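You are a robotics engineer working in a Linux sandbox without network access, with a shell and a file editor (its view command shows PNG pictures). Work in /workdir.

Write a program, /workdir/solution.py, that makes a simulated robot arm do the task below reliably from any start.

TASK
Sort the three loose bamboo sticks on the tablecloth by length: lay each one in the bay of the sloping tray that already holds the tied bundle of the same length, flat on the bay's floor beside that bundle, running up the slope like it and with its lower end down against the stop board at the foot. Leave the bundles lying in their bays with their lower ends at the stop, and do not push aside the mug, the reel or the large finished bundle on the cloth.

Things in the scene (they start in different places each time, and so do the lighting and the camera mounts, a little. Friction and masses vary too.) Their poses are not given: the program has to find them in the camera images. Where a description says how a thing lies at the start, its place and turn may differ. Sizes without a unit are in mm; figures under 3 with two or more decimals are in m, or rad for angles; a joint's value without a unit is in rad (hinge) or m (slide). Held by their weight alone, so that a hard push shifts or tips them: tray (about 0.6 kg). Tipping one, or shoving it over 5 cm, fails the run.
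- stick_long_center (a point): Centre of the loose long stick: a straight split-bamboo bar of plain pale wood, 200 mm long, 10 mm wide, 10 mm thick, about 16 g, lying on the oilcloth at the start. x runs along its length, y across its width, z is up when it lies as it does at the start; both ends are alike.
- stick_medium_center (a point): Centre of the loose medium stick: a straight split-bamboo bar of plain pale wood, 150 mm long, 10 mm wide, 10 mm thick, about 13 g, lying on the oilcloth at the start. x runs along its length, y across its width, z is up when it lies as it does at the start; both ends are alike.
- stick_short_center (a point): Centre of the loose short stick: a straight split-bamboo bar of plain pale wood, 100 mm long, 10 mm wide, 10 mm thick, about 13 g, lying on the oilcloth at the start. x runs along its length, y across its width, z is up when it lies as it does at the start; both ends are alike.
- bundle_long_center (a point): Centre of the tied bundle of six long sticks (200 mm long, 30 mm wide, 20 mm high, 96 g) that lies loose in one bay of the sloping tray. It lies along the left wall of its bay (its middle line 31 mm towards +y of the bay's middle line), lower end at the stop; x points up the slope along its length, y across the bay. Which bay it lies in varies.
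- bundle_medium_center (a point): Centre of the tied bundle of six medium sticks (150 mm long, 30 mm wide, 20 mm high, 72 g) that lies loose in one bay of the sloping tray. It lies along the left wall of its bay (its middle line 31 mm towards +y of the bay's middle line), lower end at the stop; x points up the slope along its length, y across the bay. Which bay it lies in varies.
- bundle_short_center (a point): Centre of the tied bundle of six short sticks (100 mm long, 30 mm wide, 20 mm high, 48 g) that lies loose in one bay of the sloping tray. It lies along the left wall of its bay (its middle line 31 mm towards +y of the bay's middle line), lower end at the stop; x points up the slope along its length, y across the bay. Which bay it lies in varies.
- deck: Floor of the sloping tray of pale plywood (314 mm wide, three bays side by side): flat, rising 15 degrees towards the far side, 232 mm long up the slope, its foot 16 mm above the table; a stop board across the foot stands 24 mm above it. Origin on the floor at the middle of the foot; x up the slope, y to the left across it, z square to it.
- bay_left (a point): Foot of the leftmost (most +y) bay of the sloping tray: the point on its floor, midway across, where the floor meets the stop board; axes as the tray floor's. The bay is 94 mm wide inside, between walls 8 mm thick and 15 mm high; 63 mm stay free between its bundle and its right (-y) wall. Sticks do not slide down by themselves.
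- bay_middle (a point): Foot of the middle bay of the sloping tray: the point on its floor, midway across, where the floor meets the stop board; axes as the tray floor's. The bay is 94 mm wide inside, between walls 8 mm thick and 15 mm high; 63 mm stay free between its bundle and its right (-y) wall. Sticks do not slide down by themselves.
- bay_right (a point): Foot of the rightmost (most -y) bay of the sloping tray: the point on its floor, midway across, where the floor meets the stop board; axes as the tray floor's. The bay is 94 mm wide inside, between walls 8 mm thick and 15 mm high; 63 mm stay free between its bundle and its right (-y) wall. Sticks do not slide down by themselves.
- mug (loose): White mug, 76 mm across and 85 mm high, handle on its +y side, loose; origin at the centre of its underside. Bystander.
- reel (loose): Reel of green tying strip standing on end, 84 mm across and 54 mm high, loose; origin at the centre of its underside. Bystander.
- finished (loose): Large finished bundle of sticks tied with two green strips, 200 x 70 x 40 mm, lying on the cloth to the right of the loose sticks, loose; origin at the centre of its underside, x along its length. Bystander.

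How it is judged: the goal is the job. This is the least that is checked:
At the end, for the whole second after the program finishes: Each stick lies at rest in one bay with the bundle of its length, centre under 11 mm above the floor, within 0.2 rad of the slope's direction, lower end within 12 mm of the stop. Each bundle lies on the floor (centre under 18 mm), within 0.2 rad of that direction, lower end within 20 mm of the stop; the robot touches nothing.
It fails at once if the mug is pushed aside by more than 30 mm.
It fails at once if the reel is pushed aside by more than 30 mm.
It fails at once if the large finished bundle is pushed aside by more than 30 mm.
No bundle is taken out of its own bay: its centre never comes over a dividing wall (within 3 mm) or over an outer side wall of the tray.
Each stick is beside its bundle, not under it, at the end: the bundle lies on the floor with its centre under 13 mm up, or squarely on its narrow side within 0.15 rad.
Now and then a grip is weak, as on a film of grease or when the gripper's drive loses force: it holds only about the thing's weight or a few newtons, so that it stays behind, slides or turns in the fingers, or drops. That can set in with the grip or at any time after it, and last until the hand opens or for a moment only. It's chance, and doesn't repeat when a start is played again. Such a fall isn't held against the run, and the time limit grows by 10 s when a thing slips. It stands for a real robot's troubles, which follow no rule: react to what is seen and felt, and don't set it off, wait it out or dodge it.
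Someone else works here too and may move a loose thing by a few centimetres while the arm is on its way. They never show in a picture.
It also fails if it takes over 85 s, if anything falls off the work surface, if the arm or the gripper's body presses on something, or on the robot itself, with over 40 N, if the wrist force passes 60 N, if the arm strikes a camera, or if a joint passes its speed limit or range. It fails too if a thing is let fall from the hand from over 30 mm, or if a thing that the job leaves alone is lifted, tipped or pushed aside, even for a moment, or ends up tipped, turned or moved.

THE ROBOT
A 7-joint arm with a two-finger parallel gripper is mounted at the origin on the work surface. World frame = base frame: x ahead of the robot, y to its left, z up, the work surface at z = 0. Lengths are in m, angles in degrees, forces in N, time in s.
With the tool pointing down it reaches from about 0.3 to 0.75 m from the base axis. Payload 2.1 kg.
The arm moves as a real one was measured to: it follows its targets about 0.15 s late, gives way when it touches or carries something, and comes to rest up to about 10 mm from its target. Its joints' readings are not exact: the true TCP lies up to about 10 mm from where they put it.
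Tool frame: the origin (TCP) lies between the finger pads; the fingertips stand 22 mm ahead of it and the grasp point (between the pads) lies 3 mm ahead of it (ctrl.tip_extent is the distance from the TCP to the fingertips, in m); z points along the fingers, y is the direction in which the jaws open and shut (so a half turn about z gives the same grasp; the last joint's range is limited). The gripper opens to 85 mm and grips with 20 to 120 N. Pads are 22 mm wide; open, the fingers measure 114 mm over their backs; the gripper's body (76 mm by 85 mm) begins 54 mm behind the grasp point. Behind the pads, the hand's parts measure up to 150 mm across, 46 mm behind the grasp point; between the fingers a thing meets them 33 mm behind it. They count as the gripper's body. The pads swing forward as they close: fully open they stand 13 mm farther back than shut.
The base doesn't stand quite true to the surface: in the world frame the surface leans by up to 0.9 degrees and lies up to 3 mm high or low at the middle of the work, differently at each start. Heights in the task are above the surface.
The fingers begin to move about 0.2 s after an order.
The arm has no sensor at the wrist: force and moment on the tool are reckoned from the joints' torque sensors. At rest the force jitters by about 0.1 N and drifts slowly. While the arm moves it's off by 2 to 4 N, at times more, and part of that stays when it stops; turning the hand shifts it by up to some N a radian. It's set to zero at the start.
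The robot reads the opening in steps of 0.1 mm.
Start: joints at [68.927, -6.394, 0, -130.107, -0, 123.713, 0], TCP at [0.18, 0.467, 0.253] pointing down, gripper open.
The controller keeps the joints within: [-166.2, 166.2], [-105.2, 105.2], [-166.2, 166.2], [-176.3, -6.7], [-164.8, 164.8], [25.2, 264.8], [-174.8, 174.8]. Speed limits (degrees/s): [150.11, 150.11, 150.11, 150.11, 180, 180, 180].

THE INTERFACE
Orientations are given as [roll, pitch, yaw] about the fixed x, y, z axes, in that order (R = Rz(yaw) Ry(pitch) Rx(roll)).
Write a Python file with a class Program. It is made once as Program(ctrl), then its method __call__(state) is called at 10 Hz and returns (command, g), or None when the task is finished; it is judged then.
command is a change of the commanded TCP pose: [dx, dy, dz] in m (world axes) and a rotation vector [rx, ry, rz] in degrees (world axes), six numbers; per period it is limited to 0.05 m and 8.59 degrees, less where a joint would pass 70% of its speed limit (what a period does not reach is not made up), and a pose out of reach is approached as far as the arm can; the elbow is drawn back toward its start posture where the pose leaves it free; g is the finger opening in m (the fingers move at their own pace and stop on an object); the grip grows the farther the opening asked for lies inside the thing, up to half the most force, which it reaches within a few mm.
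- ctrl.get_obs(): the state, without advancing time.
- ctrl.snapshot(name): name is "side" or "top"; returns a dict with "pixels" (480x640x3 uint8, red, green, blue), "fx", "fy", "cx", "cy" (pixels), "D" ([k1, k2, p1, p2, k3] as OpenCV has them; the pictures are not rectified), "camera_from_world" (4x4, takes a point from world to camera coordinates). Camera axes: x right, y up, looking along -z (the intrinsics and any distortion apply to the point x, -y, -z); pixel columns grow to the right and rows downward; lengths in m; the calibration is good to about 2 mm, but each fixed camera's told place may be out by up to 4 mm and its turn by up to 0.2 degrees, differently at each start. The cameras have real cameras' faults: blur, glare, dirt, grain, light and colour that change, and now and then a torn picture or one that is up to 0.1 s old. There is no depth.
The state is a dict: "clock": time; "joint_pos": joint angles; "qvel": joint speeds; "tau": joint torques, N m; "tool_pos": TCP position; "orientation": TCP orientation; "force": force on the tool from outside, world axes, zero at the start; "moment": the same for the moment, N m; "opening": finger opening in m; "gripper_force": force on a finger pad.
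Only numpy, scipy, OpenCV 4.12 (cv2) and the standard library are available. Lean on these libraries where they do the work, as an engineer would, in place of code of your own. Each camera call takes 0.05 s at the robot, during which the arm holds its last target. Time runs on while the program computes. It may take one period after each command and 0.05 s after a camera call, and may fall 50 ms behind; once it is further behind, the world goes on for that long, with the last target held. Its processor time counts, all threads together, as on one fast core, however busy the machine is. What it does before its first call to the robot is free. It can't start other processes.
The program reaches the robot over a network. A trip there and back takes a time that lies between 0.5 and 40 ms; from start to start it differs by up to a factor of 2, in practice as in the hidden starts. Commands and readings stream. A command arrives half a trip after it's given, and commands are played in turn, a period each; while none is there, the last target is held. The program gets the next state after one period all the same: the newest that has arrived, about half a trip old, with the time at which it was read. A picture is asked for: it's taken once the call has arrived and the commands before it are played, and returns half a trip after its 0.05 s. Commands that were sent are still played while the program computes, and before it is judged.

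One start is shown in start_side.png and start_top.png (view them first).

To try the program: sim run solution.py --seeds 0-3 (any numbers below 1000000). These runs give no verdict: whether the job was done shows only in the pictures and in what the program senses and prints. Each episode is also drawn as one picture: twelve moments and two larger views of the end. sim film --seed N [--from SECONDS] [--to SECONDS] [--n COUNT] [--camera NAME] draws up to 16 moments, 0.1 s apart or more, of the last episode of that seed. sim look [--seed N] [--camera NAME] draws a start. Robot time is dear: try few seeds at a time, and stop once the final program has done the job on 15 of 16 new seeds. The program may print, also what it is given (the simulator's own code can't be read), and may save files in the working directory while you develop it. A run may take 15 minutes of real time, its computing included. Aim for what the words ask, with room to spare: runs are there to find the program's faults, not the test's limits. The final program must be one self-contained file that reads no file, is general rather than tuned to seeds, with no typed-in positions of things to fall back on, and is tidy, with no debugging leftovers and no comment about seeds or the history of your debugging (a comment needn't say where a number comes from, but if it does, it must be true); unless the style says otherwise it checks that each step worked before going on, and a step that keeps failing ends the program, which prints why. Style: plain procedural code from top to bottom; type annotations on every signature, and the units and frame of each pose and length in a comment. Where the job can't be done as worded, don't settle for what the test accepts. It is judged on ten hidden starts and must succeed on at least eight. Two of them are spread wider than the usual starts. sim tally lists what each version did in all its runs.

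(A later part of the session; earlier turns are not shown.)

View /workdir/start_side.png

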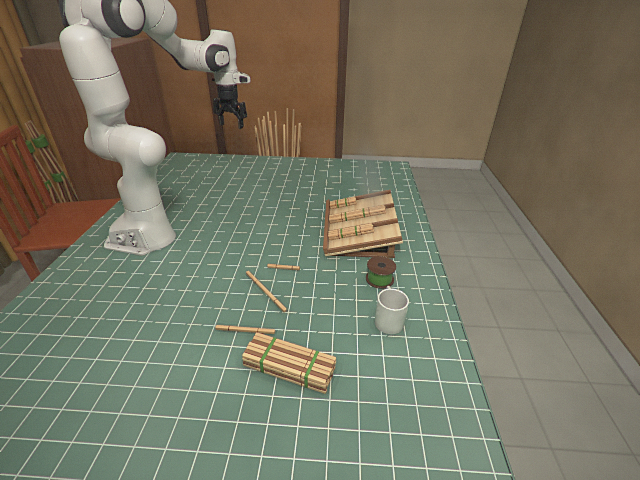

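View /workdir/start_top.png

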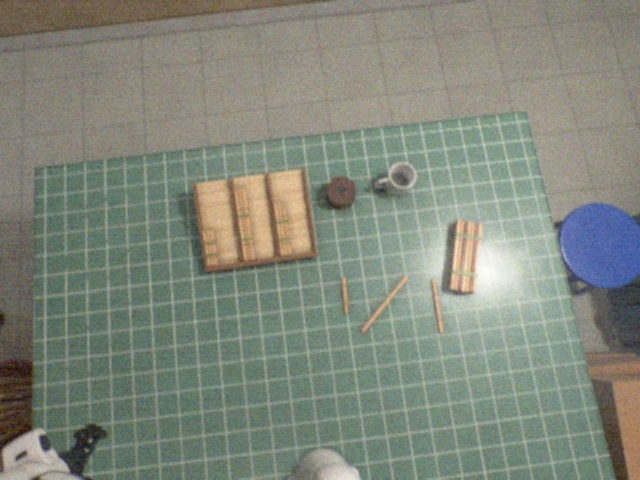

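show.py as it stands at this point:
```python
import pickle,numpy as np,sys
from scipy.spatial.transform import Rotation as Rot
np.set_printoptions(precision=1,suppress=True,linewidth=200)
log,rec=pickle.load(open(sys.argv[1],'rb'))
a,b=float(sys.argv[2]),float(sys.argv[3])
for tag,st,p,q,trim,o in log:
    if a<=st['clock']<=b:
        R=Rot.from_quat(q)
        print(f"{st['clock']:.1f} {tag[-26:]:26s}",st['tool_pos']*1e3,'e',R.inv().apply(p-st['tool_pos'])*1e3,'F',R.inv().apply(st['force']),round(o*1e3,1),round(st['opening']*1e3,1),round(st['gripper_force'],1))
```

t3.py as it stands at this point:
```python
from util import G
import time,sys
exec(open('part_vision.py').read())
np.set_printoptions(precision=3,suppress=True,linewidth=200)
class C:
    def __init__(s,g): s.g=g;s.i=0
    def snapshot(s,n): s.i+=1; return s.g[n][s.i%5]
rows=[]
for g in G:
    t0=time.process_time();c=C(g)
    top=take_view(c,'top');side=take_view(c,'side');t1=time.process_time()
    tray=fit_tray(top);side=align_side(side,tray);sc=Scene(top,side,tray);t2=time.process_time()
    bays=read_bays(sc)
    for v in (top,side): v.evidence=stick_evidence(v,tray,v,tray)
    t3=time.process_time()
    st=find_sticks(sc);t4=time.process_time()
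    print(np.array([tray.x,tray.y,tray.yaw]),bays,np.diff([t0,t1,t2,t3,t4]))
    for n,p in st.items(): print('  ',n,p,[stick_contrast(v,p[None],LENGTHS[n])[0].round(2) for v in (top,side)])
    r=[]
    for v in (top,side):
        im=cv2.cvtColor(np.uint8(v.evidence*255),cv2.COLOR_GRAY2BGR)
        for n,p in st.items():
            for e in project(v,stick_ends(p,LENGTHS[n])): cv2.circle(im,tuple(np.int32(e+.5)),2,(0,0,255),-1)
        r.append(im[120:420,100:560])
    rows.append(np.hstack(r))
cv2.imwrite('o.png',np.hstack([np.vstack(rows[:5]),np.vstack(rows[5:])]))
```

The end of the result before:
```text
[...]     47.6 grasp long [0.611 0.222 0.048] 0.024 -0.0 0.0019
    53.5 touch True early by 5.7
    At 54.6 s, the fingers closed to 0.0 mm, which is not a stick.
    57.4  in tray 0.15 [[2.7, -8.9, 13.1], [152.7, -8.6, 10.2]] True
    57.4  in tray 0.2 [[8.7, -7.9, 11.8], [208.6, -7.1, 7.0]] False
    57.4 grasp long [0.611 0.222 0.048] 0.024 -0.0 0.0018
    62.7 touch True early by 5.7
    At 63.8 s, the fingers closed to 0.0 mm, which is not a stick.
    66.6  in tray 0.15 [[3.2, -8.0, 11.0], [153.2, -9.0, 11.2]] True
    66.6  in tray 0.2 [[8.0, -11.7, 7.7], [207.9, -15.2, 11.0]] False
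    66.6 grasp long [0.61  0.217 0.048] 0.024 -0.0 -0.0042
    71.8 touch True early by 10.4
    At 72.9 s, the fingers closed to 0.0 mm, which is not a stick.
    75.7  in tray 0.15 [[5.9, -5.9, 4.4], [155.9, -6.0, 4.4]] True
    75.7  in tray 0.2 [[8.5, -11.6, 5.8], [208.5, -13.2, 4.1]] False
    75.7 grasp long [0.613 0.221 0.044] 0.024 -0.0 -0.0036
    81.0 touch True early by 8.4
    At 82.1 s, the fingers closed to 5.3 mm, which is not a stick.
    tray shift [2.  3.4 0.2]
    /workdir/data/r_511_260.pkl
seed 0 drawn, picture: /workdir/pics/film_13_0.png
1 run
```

```bash
cd /workdir; python3 show.py data/r_511_260.pkl 2.8 23; cat > ev.py <<'E'
import pickle,sys
exec(open('part_vision.py').read()+open('part_motion.py').read())
np.set_printoptions(precision=2,suppress=True,linewidth=200)
def scenes(fn):
    log,rec=pickle.load(open(fn,'rb'))
    out=[]
    for i,r in enumerate(rec):
        if r[1]=='take_view' and r[2]=='top':
            mk=lambda r:View(np.float32(r[3][0]),r[3][1],r[3][2])
            top,side=mk(r),mk(rec[i+1]); tray=fit_tray(top)
            prev=[l for l in log if l[1]['clock']<r[0]]
            out.append((r[0],bool(prev) and 'inspect' in prev[-1][0],Scene(top,align_side(side,tray),tray)))
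    return out
if __name__=='__main__':
  rows=[]
  for fn in sys.argv[1:]:
    S=scenes(fn);e=S[0][2]
    for t,ins,sc in S[1:int(__import__('os').environ.get('N',6))]:
        r=[]
        for v,ev in ((sc.top,e.top),(sc.side,e.side)): v.evidence=wood_evidence(v) if ins else stick_evidence(v,sc.tray,ev,e.tray)
        st={} if ins else find_sticks(sc)
        for v,h in ((sc.top,75),(sc.side,50)):
            u,w=project(v,tray_to_world(sc.tray,np.array([-.1,.05,.1] if ins else [.11,0,0]))).astype(int)
            k=200/h
            for im in (v.image[...,::-1],np.dstack([v.evidence*255]*3)):
                im=cv2.resize(im[w-h:w+h,u-h:u+h],None,fx=k,fy=k,interpolation=cv2.INTER_CUBIC).clip(0,255).astype(np.uint8)
                for n,p in st.items():
                    for q in project(v,stick_ends(p,LENGTHS[n])): cv2.circle(im,tuple(np.int32((q-[u-h,w-h]+.5)*k)),2,(255,0,0),-1)
                r.append(im)
        rows.append(np.hstack(r))
  cv2.imwrite('o.png',np.vstack(rows))
E
python3 ev.py data/r_511_260.pkl
```

View /workdir/o.png

```text
2.9 pick/move                  [ 566.9 -111.4  164.2] e [78.3 59.5 13.7] F [7.8 1.3 1. ] 54.0 54.0 0.0
3.0 pick/move                  [ 561.4 -154.6  159.4] e [66.9 48.2 12. ] F [ 7.1  0.9 -0.6] 54.0 54.0 0.0
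3.0 pick/move                  [ 553.1 -195.5  154.7] e [48.1 31.5  9.1] F [10.  -0.3  2.3] 54.0 54.0 0.0
3.1 pick/move                  [ 544.1 -228.8  150.6] e [26.6 12.2  5.6] F [8.7 2.5 1.7] 54.0 54.0 0.0
3.2 pick/settle/hold           [ 537.4 -250.7  147.9] e [10.  -3.6  2.9] F [9.2 3.  0.1] 54.0 54.0 0.0
3.4 pick/settle/hold           [ 534.9 -260.   146.5] e [ 2.8 -9.9  1.5] F [8.7 3.9 0.7] 54.0 54.0 0.0
3.5 pick/settle/hold           [ 536.5 -258.8  145.9] e [ 3.1 -8.   0.9] F [ 7.5  4.3 -0.1] 54.0 54.0 0.0
3.5 pick/move                  [ 539.6 -254.8  145.5] e [ 5.3 -3.4  2.3] F [6.1 3.3 1.3] 54.0 54.0 0.0
3.8 pick/move                  [ 542.3 -254.5  145. ] e [ 4.4 -0.9  7.5] F [8.8 3.  1.4] 54.0 54.0 0.0
3.9 pick/move                  [ 542.7 -254.8  144.6] e [ 4.  -0.6 16.5] F [7.7 3.2 0.9] 54.0 54.0 0.0
4.0 pick/move                  [ 543.7 -254.5  142.4] e [ 3.8  0.4 27.4] F [ 6.   2.9 -0.5] 54.0 54.0 0.0
4.1 pick/move                  [ 544.4 -254.9  136.3] e [ 3.1  0.9 36.3] F [ 8.6  1.9 -0.7] 54.0 54.0 0.0
4.2 pick/move                  [ 544.9 -256.2  125.4] e [ 1.7  0.7 40.4] F [ 8.2  0.8 -0.6] 54.0 54.0 0.0
4.3 pick/move                  [ 544.9 -257.7  110.6] e [ 0.4  0.1 40.6] F [6.8 3.  1.2] 54.0 54.0 0.0
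4.4 pick/move                  [ 544.7 -258.9   93.8] e [-0.6 -0.6 37. ] F [7.  2.2 0.9] 54.0 54.0 0.0
4.5 pick/move                  [ 544.7 -259.7   77.6] e [-1.3 -1.  30.1] F [ 8.3  3.3 -0.6] 54.0 54.0 0.0
4.6 pick/move                  [ 544.7 -260.    62.9] e [-1.6 -1.2 21.1] F [6.9 4.2 0.3] 54.0 54.0 0.0
4.7 pick/move                  [ 544.8 -260.    51.1] e [-1.6 -1.1 11.1] F [ 7.9  2.2 -0.6] 54.0 54.0 0.0
4.8 pick/settle/hold           [ 545.2 -259.8   43. ] e [-1.6 -0.6  3. ] F [8.1 2.8 1. ] 54.0 54.0 0.0
4.9 pick/settle/hold           [ 546.  -259.3   39.3] e [-1.6  0.3 -0.7] F [7.8 2.4 1.1] 54.0 54.0 0.0
5.0 pick/settle/hold           [ 547.  -259.    38.7] e [-1.7  1.3 -1.3] F [7.3 3.7 1.5] 54.0 54.0 0.0
5.1 pick/settle/hold           [ 547.6 -258.7   38.2] e [-1.7  2.  -1.8] F [8.  3.8 0.6] 54.0 54.0 0.0
5.2 pick/settle/hold           [ 547.9 -258.3   37.8] e [-1.5  2.5 -2.2] F [ 8.4  4.5 -0.7] 54.0 54.0 0.0
5.3 pick/settle/hold           [ 548.  -258.2   37.3] e [-1.4  2.6 -2.7] F [8.4 3.7 0.4] 54.0 54.0 0.0
5.4 pick/settle/hold           [ 547.8 -258.3   36.9] e [-1.5  2.4 -3.1] F [ 8.1  3.8 -0.1] 54.0 54.0 0.0
5.5 pick/settle/hold           [ 547.6 -258.6   36.6] e [-1.6  2.1 -3.4] F [8.8 3.5 0.2] 54.0 54.0 0.0
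5.6 pick/settle/hold           [ 547.4 -258.9   36.6] e [-1.8  1.8 -3.4] F [8.1 3.7 0.3] 54.0 54.0 0.0
5.7 pick/settle/hold           [ 547.5 -259.2   37.3] e [-2.1  1.8 -2.7] F [9.1 2.8 1.1] 54.0 54.0 0.0
5.8 pick/settle/hold           [ 547.9 -259.4   38.3] e [-2.5  2.  -1.7] F [7.4 2.9 1.2] 54.0 54.0 0.0
5.9 pick/settle/hold           [ 548.2 -259.7   39.3] e [-2.9  2.2 -0.7] F [8.8 2.5 1.2] 54.0 54.0 0.0
6.0 pick/settle/hold           [ 548.1 -259.6   39.8] e [-2.8  2.1 -0.2] F [8.  2.3 1.5] 54.0 54.0 0.0
6.1 pick/feel_down             [ 547.4 -259.3   39.9] e [-2.1  1.6  1.9] F [7.6 1.9 2.4] 54.0 54.0 0.0
6.2 pick/feel_down             [ 546.5 -258.8   39.9] e [-1.3  1.   3.9] F [9.1 1.4 1.8] 54.0 54.0 0.0
6.3 pick/feel_down             [ 545.4 -258.2   39.4] e [-0.3  0.3  5.4] F [7.9 1.5 1.1] 54.0 54.0 0.0
6.4 pick/feel_down             [ 544.  -257.4   38.1] e [ 1.  -0.7  6.1] F [8.6 2.2 0.6] 54.0 54.0 0.0
6.5 pick/feel_down             [ 542.9 -256.8   36.9] e [ 2.1 -1.4  6.9] F [8.3 2.1 0. ] 54.0 54.0 0.0
6.6 pick/feel_down             [ 542.2 -256.4   35.9] e [ 2.7 -1.8  7.9] F [ 7.8  2.3 -0.1] 54.0 54.0 0.0
6.7 pick/feel_down             [ 541.9 -256.2   35.2] e [ 3.  -2.   9.2] F [7.3 1.7 0.3] 54.0 54.0 0.0
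6.8 pick/feel_down             [ 541.7 -256.1   34.6] e [ 3.2 -2.1 10.6] F [7.  2.7 0.6] 54.0 54.0 0.0
6.9 pick/feel_down             [ 541.7 -256.    34.1] e [ 3.3 -2.1 12.1] F [ 6.5  2.4 -0. ] 54.0 54.0 0.0
7.0 pick/feel_down             [ 541.8 -256.1   33. ] e [ 3.2 -2.  13. ] F [7.1 2.9 0.8] 54.0 54.0 0.0
7.1 pick/feel_down             [ 541.8 -256.3   31.1] e [ 3.1 -2.1 13.1] F [ 6.4  2.7 -0.1] 54.0 54.0 0.0
7.2 pick/feel_down             [ 541.7 -256.4   28.7] e [ 3.  -2.2 12.7] F [6.4 1.5 0.2] 54.0 54.0 0.0
7.3 pick/feel_down             [ 541.7 -256.4   26.5] e [ 2.9 -2.3 12.5] F [8.6 2.1 0.8] 54.0 54.0 0.0
7.4 pick/feel_down             [ 542.  -256.6   24.7] e [ 2.6 -2.1 12.7] F [8.8 2.8 0.7] 54.0 54.0 0.0
7.5 pick/feel_down             [ 542.7 -256.9   23.6] e [ 2.  -1.6 13.6] F [ 8.9  1.1 -1.2] 54.0 54.0 0.0
7.6 pick/hold                  [ 543.4 -257.3   23.5] e [ 1.4 -1.1 -2.3] F [ 4.5  3.5 -5.5] 0.0 54.0 2.9
7.7 pick/hold                  [ 543.5 -257.3   23.5] e [ 1.3 -1.1 -2.3] F [ 2.9  4.1 -9.1] 0.0 54.0 5.3
7.8 pick/hold                  [ 545.4 -258.3   24.9] e [-0.4  0.2 -0.9] F [8.4 2.6 1.1] 0.0 54.0 0.0
7.9 pick/hold                  [ 550.5 -260.8   28.9] e [-4.9  3.7  3.1] F [7.4 1.1 1.2] 0.0 42.0 0.0
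8.0 pick/hold                  [ 552.6 -261.9   30.5] e [-6.8  5.1  4.7] F [7.9 2.9 0.5] 0.0 27.0 0.0
8.1 pick/hold                  [ 552.5 -261.9   30.4] e [-6.8  5.   4.6] F [7.6 2.5 0.6] 0.0 12.0 0.0
8.2 pick/hold                  [ 552.5 -261.8   30.5] e [-6.6  5.1  4.8] F [ 8.4  2.6 -2. ] 0.0 7.7 60.3
8.3 pick/rise                  [ 552.5 -261.7   30.5] e [-6.6  5.   1.7] F [ 7.5  3.8 -5.4] 0.0 7.7 60.7
8.4 pick/rise                  [ 552.4 -261.7   30.4] e [-6.5  5.  -3.4] F [ 7.6  3.9 -7. ] 0.0 7.7 60.9
8.5 pick/rise                  [ 552.4 -261.7   30.5] e [ -6.5   5.  -10.3] F [ 8.9  3.  -3.4] 0.0 7.7 60.5
8.6 pick/rise                  [ 551.8 -261.2   30.6] e [ -5.9   4.7 -19.2] F [9.3 3.3 0.7] 0.0 7.7 60.1
8.7 pick/rise/move             [ 550.2 -259.8   32.1] e [ -3.9   3.9 -20.7] F [8.7 2.6 1.7] 0.0 7.7 60.0
8.8 pick/rise/move             [ 549.5 -258.8   38.1] e [ -2.7   3.7 -23.6] F [6.7 2.5 2.3] 0.0 7.7 60.0
8.9 pick/rise/move             [ 548.7 -258.3   46.6] e [ -1.8   3.2 -29.9] F [8.5 2.6 0.9] 0.0 7.7 60.0
9.0 pick/rise/move             [ 547.  -257.9   54.3] e [ -0.7   1.9 -43.1] F [8.1 4.6 2.5] 0.0 7.7 60.0
9.1 pick/rise/move             [ 546.3 -257.9   64.1] e [ -0.4   1.2 -54.1] F [8.2 3.2 2.3] 0.0 7.7 60.0
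9.2 pick/rise/move             [ 546.5 -258.2   79.9] e [ -0.8   1.3 -53.2] F [7.8 3.4 2.9] 0.0 7.7 60.0
9.3 pick/rise/move             [ 546.5 -257.9  101.7] e [ -0.5   1.4 -40.3] F [6.9 1.7 0.9] 0.0 7.7 60.0
9.4 pick/rise/move             [ 545.5 -257.   124.2] e [  0.7   0.9 -20.8] F [9.4 3.7 1.5] 0.0 7.7 60.0
9.5 inspect/move               [ 543.6 -256.   140.5] e [-1.8 -4.3 -4.4] F [8.7 2.5 0.9] 0.0 7.7 60.0
9.6 inspect/move               [ 541.8 -255.4  147.4] e [-13.  -17.6   2.4] F [8.7 3.6 0.3] 0.0 7.7 60.0
9.7 inspect/move               [ 541.3 -252.9  147. ] e [-30.9 -37.1   1.4] F [10.   5.1  1.8] 0.0 7.7 60.0
9.8 inspect/move               [ 543.7 -242.9  145.2] e [-50.9 -58.4  -2.4] F [ 9.5  4.6 -0. ] 0.0 7.7 60.0
9.9 inspect/move               [ 550.7 -220.7  143.2] e [-66.8 -72.9  -7.2] F [10.3  6.2 -0.5] 0.0 7.7 60.0
10.0 inspect/move               [ 560.6 -184.2  140.8] e [-74.1 -74.9 -11.8] F [7.9 6.4 2.2] 0.0 7.7 60.0
10.1 inspect/move               [ 569.3 -136.4  138.4] e [-74.4 -68.2 -15.1] F [9.2 2.4 4. ] 0.0 7.7 60.0
10.2 inspect/move               [572.7 -85.7 136.9] e [-71.8 -60.3 -16.7] F [8.5 4.  2.8] 0.0 7.7 60.0
10.3 inspect/move               [570.4 -38.5 136.4] e [-70.  -56.  -17.5] F [7.  4.5 1.8] 0.0 7.7 60.0
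10.4 inspect/move               [563.9   4.7 136.3] e [-69.7 -54.6 -18.1] F [7.  4.7 2. ] 0.0 7.7 60.0
10.5 inspect/move               [554.4  46.4 136. ] e [-69.6 -53.3 -18.9] F [6.3 4.4 3.5] 0.0 7.7 60.0
10.6 inspect/move               [541.9  87.8 135.4] e [-69.1 -51.  -19.5] F [5.2 4.8 2.3] 0.0 7.7 60.0
10.7 inspect/move               [526.5 128.2 134.5] e [-68.4 -48.1 -20. ] F [5.5 5.8 0.4] 0.0 7.7 60.0
10.8 inspect/move               [508.2 166.6 133.6] e [-67.8 -45.3 -20.2] F [5.7 5.4 2. ] 0.0 7.7 60.0
10.9 inspect/move               [487.3 202.7 133.1] e [-67.3 -43.  -20. ] F [5.2 3.2 3.8] 0.0 7.7 60.0
11.0 inspect/move               [463.9 236.3 132.9] e [-63.1 -38.3 -18.2] F [5.1 4.7 2.9] 0.0 7.7 60.0
11.1 inspect/move               [438.1 267.5 133. ] e [-51.1 -28.6 -14. ] F [3.7 4.  3.8] 0.0 7.7 60.0
11.2 inspect/move               [411.8 294.8 133.2] e [-32.4 -15.7  -8.4] F [2.6 3.2 4.2] 0.0 7.7 60.0
11.3 inspect/move               [389.1 315.  133.4] e [-10.9  -2.9  -2.8] F [4.1 2.9 3.3] 0.0 7.7 60.0
11.4 inspect/hold               [374.2 326.5 133.5] e [5.5 5.6 0.7] F [3.5 2.6 3.4] 0.0 7.7 60.0
11.5 inspect/hold               [367.6 330.8 133.5] e [12.7  8.7  1.9] F [3.3 2.4 2.7] 0.0 7.7 60.0
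11.6 inspect/hold               [367.6 330.1 133.3] e [12.6  8.1  1.4] F [3.4 2.4 1.6] 0.0 7.7 60.0
11.7 inspect/hold               [369.8 327.4 132.9] e [10.   6.1  0.2] F [5.5 2.9 2.3] 0.0 7.7 60.0
11.8 inspect/hold               [371.1 325.7 132.5] e [ 8.5  4.8 -0.7] F [4.5 2.4 2.8] 0.0 7.7 60.0
11.9 place/move                 [371.9 324.8 132.2] e [10.7  4.3 -1.4] F [5.4 2.  2.6] 0.0 7.7 60.0
12.5 place/move                 [373.8 322.8 132.1] e [17.8  3.1 -2.2] F [3.5 2.4 2.6] 0.0 7.7 60.0
12.6 place/move                 [374.9 321.9 132.4] e [32.4  3.1 -1.7] F [3.3 1.6 2.2] 0.0 7.7 60.0
12.7 place/move                 [379.2 318.6 133.9] e [49.9  2.   0.7] F [2.1 2.4 3.1] 0.0 7.7 60.0
12.8 place/move                 [390.  314.  136.5] e [64.   1.9  5.4] F [3.3 1.1 2.7] 0.0 7.7 60.0
12.9 place/move                 [408.6 308.9 138.6] e [70.3  4.3  9.8] F [2.1 4.2 2.1] 0.0 7.7 60.0
13.0 place/move                 [432.5 301.8 139.9] e [71.4  7.4 13. ] F [4.2 3.5 2.7] 0.0 7.7 60.0
13.1 place/move                 [458.7 292.4 142. ] e [69.7 10.1 16.1] F [3.5 2.5 0.9] 0.0 7.7 60.0
13.2 place/move                 [484.8 281.5 144.8] e [67.6 12.8 19.6] F [3.  2.7 0.8] 0.0 7.7 60.0
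13.3 place/move                 [509.2 269.2 147.3] e [63.8 14.3 21.9] F [3.5 5.1 1.5] 0.0 7.7 60.0
13.4 place/move                 [532.5 255.7 149.4] e [54.6 12.3 21.7] F [2.7 1.8 1.6] 0.0 7.7 60.0
13.5 place/move                 [554.9 241.1 150.6] e [40.2  6.3 18.7] F [3.8 3.5 0.6] 0.0 7.7 60.0
13.6 place/move                 [573.7 227.9 150.7] e [23.6 -2.4 13.8] F [5.1 5.6 0.7] 0.0 7.7 60.0
13.7 place/move                 [586.  219.2 150. ] e [10.9 -9.1 10.3] F [3.8 4.4 0.7] 0.0 7.7 60.0
13.8 place/move                 [591.7 216.5 149.3] e [  5.2 -11.   11.4] F [4.5 3.6 1. ] 0.0 7.7 60.0
13.9 place/move                 [593.2 218.1 148.8] e [ 4.  -9.2 16.3] F [ 3.1  2.  -1. ] 0.0 7.7 60.0
14.0 place/move                 [593.9 219.6 146.8] e [ 3.8 -7.6 22.3] F [ 2.   3.3 -2.2] 0.0 7.7 60.0
14.1 place/move                 [594.4 221.3 142.4] e [ 4.6 -5.9 26.2] F [ 3.3  3.5 -0.2] 0.0 7.7 60.0
14.2 place/move                 [595.3 223.  135.9] e [ 5.7 -4.  25.5] F [ 4.   3.9 -1.4] 0.0 7.7 60.0
14.3 place/move                 [597.8 224.1 128.1] e [ 5.6 -2.6 20.9] F [2.9 4.  0.1] 0.0 7.7 60.0
14.4 place/move                 [601.5 224.6 120.7] e [ 4.3 -1.6 13.9] F [ 3.7  4.1 -0.1] 0.0 7.7 60.0
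14.5 place/settle/hold          [605.3 225.  115.4] e [ 2.4 -0.6  7.8] F [4.  4.6 0.6] 0.0 7.7 60.0
14.6 place/settle/hold          [608.3 225.5 113.1] e [0.2 0.4 4.7] F [2.8 4.6 0.4] 0.0 7.7 60.0
14.7 place/settle/hold          [610.3 225.9 113.1] e [-1.6  1.1  4.2] F [3.3 3.4 1.9] 0.0 7.7 60.0
14.8 place/settle/hold          [611.2 226.1 113.9] e [-2.7  1.4  4.7] F [3.1 3.5 1.4] 0.0 7.7 60.0
14.9 place/settle/hold          [611.3 226.  113.9] e [-2.8  1.3  4.6] F [3.4 4.1 1.3] 0.0 7.7 60.0
15.0 place/settle/hold          [611.3 225.8 113.3] e [-2.6  1.1  4.1] F [3.2 3.7 1.2] 0.0 7.7 60.0
15.1 place/settle/hold          [611.2 225.7 112. ] e [-2.2  1.   2.8] F [ 3.4  4.5 -0.1] 0.0 7.7 60.0
15.2 place/settle/hold          [611.2 225.7 110.4] e [-1.7  0.9  1.3] F [ 2.8  4.7 -0.5] 0.0 7.7 60.0
15.3 place/feel_down            [611.3 225.6 109.1] e [-1.5  0.9  2. ] F [ 3.6  4.6 -0.5] 0.0 7.7 60.0
15.4 place/feel_down            [611.5 225.5 108.3] e [-1.4  0.9  3.2] F [ 3.6  5.  -0.1] 0.0 7.7 60.0
15.5 place/feel_down            [611.6 225.4 107.6] e [-1.3  0.8  4.5] F [ 2.9  4.8 -0.4] 0.0 7.7 60.0
15.6 place/feel_down            [611.7 225.2 106.1] e [-1.   0.5  5. ] F [4.1 5.5 0.2] 0.0 7.7 60.0
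15.7 place/feel_down            [611.8 224.8 103.8] e [-0.5  0.2  4.8] F [5.1 3.3 1. ] 0.0 7.7 60.0
15.8 place/feel_down            [612.  224.6 101.4] e [ 0.  -0.   4.4] F [4.5 2.5 1. ] 0.0 7.7 60.0
15.9 place/feel_down            [612.2 224.4  99.2] e [ 0.5 -0.2  4.3] F [ 3.1  2.7 -0.2] 0.0 7.7 60.0
16.0 place/feel_down            [612.3 224.2  97.3] e [ 0.8 -0.3  4.4] F [3.4 1.7 0.1] 0.0 7.7 60.0
16.1 place/feel_down            [612.5 224.   95.6] e [ 1.2 -0.5  4.7] F [ 3.8  2.5 -0.1] 0.0 7.7 60.0
16.2 place/feel_down            [612.6 223.8  93.8] e [ 1.5 -0.7  4.9] F [3.6 2.8 0.4] 0.0 7.7 60.0
16.3 place/feel_down            [612.8 223.6  92. ] e [ 1.9 -0.9  5.1] F [ 4.   2.9 -0.9] 0.0 7.7 60.0
16.4 place/feel_down            [612.9 223.4  90.2] e [ 2.3 -1.   5.3] F [ 2.6  3.7 -1.6] 0.0 7.7 60.0
16.5 place/feel_down            [613.4 223.3  88.5] e [ 2.2 -1.1  5.6] F [4.4 2.9 0.1] 0.0 7.7 60.0
16.6 place/feel_down            [614.4 223.3  86.9] e [ 1.8 -0.9  5.8] F [4.3 3.3 0.4] 0.0 7.7 60.0
16.7 place/feel_down            [615.5 223.5  85.3] e [ 1.2 -0.6  5.9] F [3.2 3.1 0.3] 0.0 7.7 60.0
16.8 place/feel_down            [616.6 223.6  83.5] e [ 0.7 -0.3  5.9] F [3.2 3.3 1.2] 0.0 7.7 60.0
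16.9 place/feel_down            [617.5 223.7  82.1] e [ 0.3 -0.1  6.3] F [ 3.9  4.  -1.7] 0.0 7.7 60.3
17.0 place/slide_to_stop/hold   [617.9 223.9  82.1] e [-0.   0.2 -1.5] F [ 3.   5.7 -4.4] 8.0 7.7 60.7
17.1 place/slide_to_stop/hold   [617.9 223.9  82.1] e [-0.   0.2 -1.5] F [ 2.8  5.5 -5.4] 8.0 7.7 60.7
17.2 place/slide_to_stop/hold   [618.3 224.3  82.5] e [-0.4  0.6 -1.2] F [ 3.3  4.9 -0.1] 8.0 7.7 60.1
17.3 place/slide_to_stop/hold   [619.  225.   83.4] e [-1.3  1.4 -0.5] F [4.  5.2 1. ] 8.0 8.2 47.4
17.4 place/slide_to_stop/hold   [619.3 225.1  83.7] e [-1.6  1.6 -0.3] F [3.6 5.3 1.1] 8.0 8.2 46.8
17.5 place/slide_to_stop/hold   [619.4 225.   83.8] e [-1.7  1.5 -0.3] F [3.2 6.  1.4] 9.0 8.2 46.8
17.6 place/slide_to_stop/hold   [619.4 224.8  83.8] e [-1.8  1.3 -0.3] F [2.8 6.2 2.1] 9.0 8.2 46.8
17.7 place/slide_to_stop/hold   [619.5 224.7  83.9] e [-1.9  1.2 -0.2] F [2.3 6.2 2.3] 9.0 8.2 46.8
17.8 place/slide_to_stop/hold   [619.6 224.5  83.9] e [-2.   1.1 -0.2] F [2.  5.4 2.1] 9.0 9.1 23.6
17.9 place/slide_to_stop/hold   [619.6 224.5  84. ] e [-2.1  1.  -0.2] F [1.9 5.2 2.1] 9.0 9.1 23.6
18.0 place/slide_to_stop/hold   [619.6 224.5  84. ] e [-2.1  1.  -0.1] F [2.2 5.3 1.9] 9.5 9.1 23.6
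18.1 place/slide_to_stop/hold   [619.6 224.5  84. ] e [-2.1  1.  -0.1] F [2.6 4.9 1.8] 9.5 9.1 23.6
18.2 place/slide_to_stop/hold   [619.3 224.4  83.8] e [-1.8  0.9 -0.3] F [2.9 4.6 2.1] 9.5 9.1 23.6
18.3 place/slide_to_stop/hold   [619.  224.2  83.5] e [-1.3  0.7 -0.5] F [2.8 5.1 1.8] 9.5 9.5 11.9
18.4 place/slide_to_stop/hold   [618.7 224.1  83.2] e [-1.   0.5 -0.7] F [3.2 5.6 1.3] 9.5 9.5 11.9
18.5 place/slide_to_stop/hold   [618.4 224.1  83. ] e [-0.8  0.4 -0.8] F [4.  5.6 0.9] 9.7 9.5 11.9
18.6 place/slide_to_stop/hold   [618.3 224.   82.9] e [-0.6  0.4 -0.8] F [4.2 5.6 0.4] 9.7 9.5 11.9
18.7 place/slide_to_stop/hold   [618.2 224.   82.9] e [-0.5  0.3 -0.9] F [3.9 5.2 0.7] 9.7 9.5 11.9
18.8 place/slide_to_stop/hold   [618.1 224.   82.8] e [-0.4  0.3 -0.9] F [3.6 5.2 0.9] 9.7 9.7 7.2
18.9 place/slide_to_stop/hold   [618.1 224.   82.8] e [-0.3  0.3 -0.9] F [3.9 5.4 0.9] 9.7 9.7 7.2
19.0 place/slide_to_stop/hold   [618.  223.9  82.8] e [-0.3  0.3 -0.9] F [4.  5.6 0.9] 9.8 9.7 7.2
19.1 place/slide_to_stop/hold   [618.  223.9  82.8] e [-0.3  0.3 -0.9] F [4.3 5.6 1. ] 9.8 9.7 7.2
19.2 place/slide_to_stop/hold   [618.  223.9  82.8] e [-0.3  0.3 -0.9] F [4.2 5.3 1. ] 9.8 9.7 7.2
19.3 place/slide_to_stop/hold   [618.  223.9  82.7] e [-0.2  0.2 -0.9] F [4.2 5.2 1.1] 9.8 9.8 4.8
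19.4 place/slide_to_stop/hold   [617.9 223.9  82.7] e [-0.2  0.2 -0.9] F [3.7 5.4 1.3] 9.8 9.8 4.8
19.5 place/slide_to_stop/hold   [617.9 223.9  82.7] e [-0.2  0.2 -0.9] F [3.9 5.4 1.3] 9.9 9.8 4.8
19.6 place/slide_to_stop/hold   [617.9 223.9  82.7] e [-0.2  0.2 -0.9] F [4.1 5.2 1.3] 9.9 9.8 4.8
19.7 place/slide_to_stop/hold   [617.9 223.9  82.8] e [-0.2  0.2 -0.9] F [4.  5.1 1.1] 9.9 9.8 4.8
19.8 place/slide_to_stop/hold   [617.9 223.9  82.7] e [-0.1  0.2 -0.9] F [4.  5.  1.2] 9.9 9.9 2.5
19.9 place/slide_to_stop/hold   [617.8 223.9  82.7] e [-0.1  0.1 -0.9] F [3.9 5.1 1.3] 9.9 9.9 2.5
20.0 place/slide_to_stop        [617.8 223.9  82.7] e [-1.6  0.1 -1. ] F [3.9 5.1 1.2] 9.9 9.9 2.5
20.1 place/slide_to_stop        [617.8 223.9  82.7] e [-3.1  0.1 -1. ] F [4.  4.8 1.2] 9.9 9.9 2.5
20.2 place/slide_to_stop        [617.4 223.9  82.4] e [-4.1  0.1 -1.2] F [4.5 4.6 0.8] 9.9 9.9 2.5
20.3 place/slide_to_stop        [616.3 224.1  81.6] e [-4.3  0.2 -1.7] F [4.3 5.2 1.6] 9.9 9.9 2.4
20.4 place/slide_to_stop        [615.5 224.6  81.3] e [-4.9  0.6 -1.8] F [4.6 5.8 0.6] 9.9 9.9 2.4
20.5 place/slide_to_stop        [614.3 225.   81. ] e [-5.1  0.7 -1.8] F [6.3 4.6 1.4] 9.9 9.9 2.4
20.6 place/slide_to_stop        [612.7 225.2  80.5] e [-4.9  0.7 -1.8] F [5.7 4.  1.1] 9.9 9.9 2.4
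20.7 place/slide_to_stop        [611.  225.2  80.1] e [-4.7  0.5 -1.7] F [5.6 3.7 1.9] 9.9 9.9 2.4
20.8 place/slide_to_stop        [609.3 225.2  79.9] e [-4.6  0.2 -1.6] F [5.3 2.7 0.5] 9.9 9.9 2.3
20.9 place/slide_to_stop        [607.8 225.2  79.8] e [-4.6 -0.  -1.2] F [4.6 3.6 0.3] 9.9 9.9 2.3
21.0 place/slide_to_stop        [606.3 225.3  79.9] e [-4.6 -0.1 -0.8] F [4.1 3.  0.8] 9.9 9.9 2.3
21.1 place/release/hold         [604.7 225.5  79.9] e [ 0.  -0.2 -0.2] F [4.5 3.4 0.3] 24.0 9.9 2.3
21.2 place/release/hold         [603.2 225.7  79.8] e [ 1.5 -0.2  0.1] F [ 3.9  3.3 -0.2] 24.0 9.9 2.3
21.3 place/release/hold         [602.9 225.6  80.1] e [ 1.6 -0.3  0.5] F [ 4.1  2.7 -0.2] 24.0 9.9 2.3
21.4 place/release/hold         [603.7 224.7  80.9] e [ 0.6 -1.1  1. ] F [ 4.   2.6 -1.2] 24.0 22.0 0.0
21.5 withdraw/rise              [604.1 224.2  81.4] e [-0.1 -1.6 -1.7] F [3.5 1.9 0. ] 24.0 24.0 0.0
21.6 withdraw/rise              [604.1 224.2  81.4] e [-0.1 -1.5 -6.6] F [3.8 1.8 0.7] 24.0 24.0 0.0
21.7 withdraw/rise              [604.2 224.8  82. ] e [ -0.2  -1.  -13. ] F [3.4 2.1 2.1] 24.0 24.0 0.0
21.8 withdraw/rise              [604.8 226.3  84.9] e [ -1.4   0.7 -19.4] F [4.2 2.  1.7] 24.0 24.0 0.0
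21.9 withdraw/rise/move         [606.1 228.6  90.8] e [ -4.    3.1 -16.8] F [3.4 4.9 0.3] 24.0 24.0 0.0
22.0 withdraw/rise/move         [606.5 230.8  98.6] e [ -6.5   5.3 -17.5] F [2.2 3.5 0.5] 24.0 24.0 0.0
22.1 withdraw/rise/move         [604.8 231.4 105.7] e [ -6.8   5.7 -21.3] F [4.1 3.  0.2] 24.0 24.0 0.0
22.2 withdraw/rise/move         [601.7 230.7 110.7] e [ -5.4   4.5 -26.5] F [4.1 4.1 1.6] 24.0 24.0 0.0
22.3 withdraw/rise/move         [598.4 230.1 117.4] e [ -4.3   3.4 -27.4] F [2.9 3.  1.9] 24.0 24.0 0.0
22.4 withdraw/rise/move         [594.9 229.9 127.3] e [ -3.9   2.8 -19.7] F [3.4 1.8 0.6] 24.0 24.0 0.0
22.5 withdraw/move              [590.6 229.6 138. ] e [ -6.4  -2.2 -10.4] F [4.2 3.5 0.7] 24.0 24.0 0.0
22.6 withdraw/move              [586.1 228.7 145.7] e [-14.8 -15.7  -8.3] F [5.  4.2 0.2] 24.0 24.0 0.0
22.7 withdraw/move              [581.6 228.9 148.1] e [-28.9 -35.3 -15.3] F [4.3 5.3 1.5] 24.0 24.0 0.0
22.8 withdraw/move              [575.2 235.8 147.5] e [-47.6 -54.7 -28.2] F [6.2 5.4 0.9] 24.0 24.0 0.0
22.9 withdraw/move              [563.2 254.7 148.3] e [-65.2 -64.3 -39.3] F [5.4 3.9 1.3] 24.0 24.0 0.0
23.0 withdraw/move              [542.9 284.  153.2] e [-76.1 -61.8 -43.8] F [5.4 5.4 0.6] 24.0 24.0 0.0
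```

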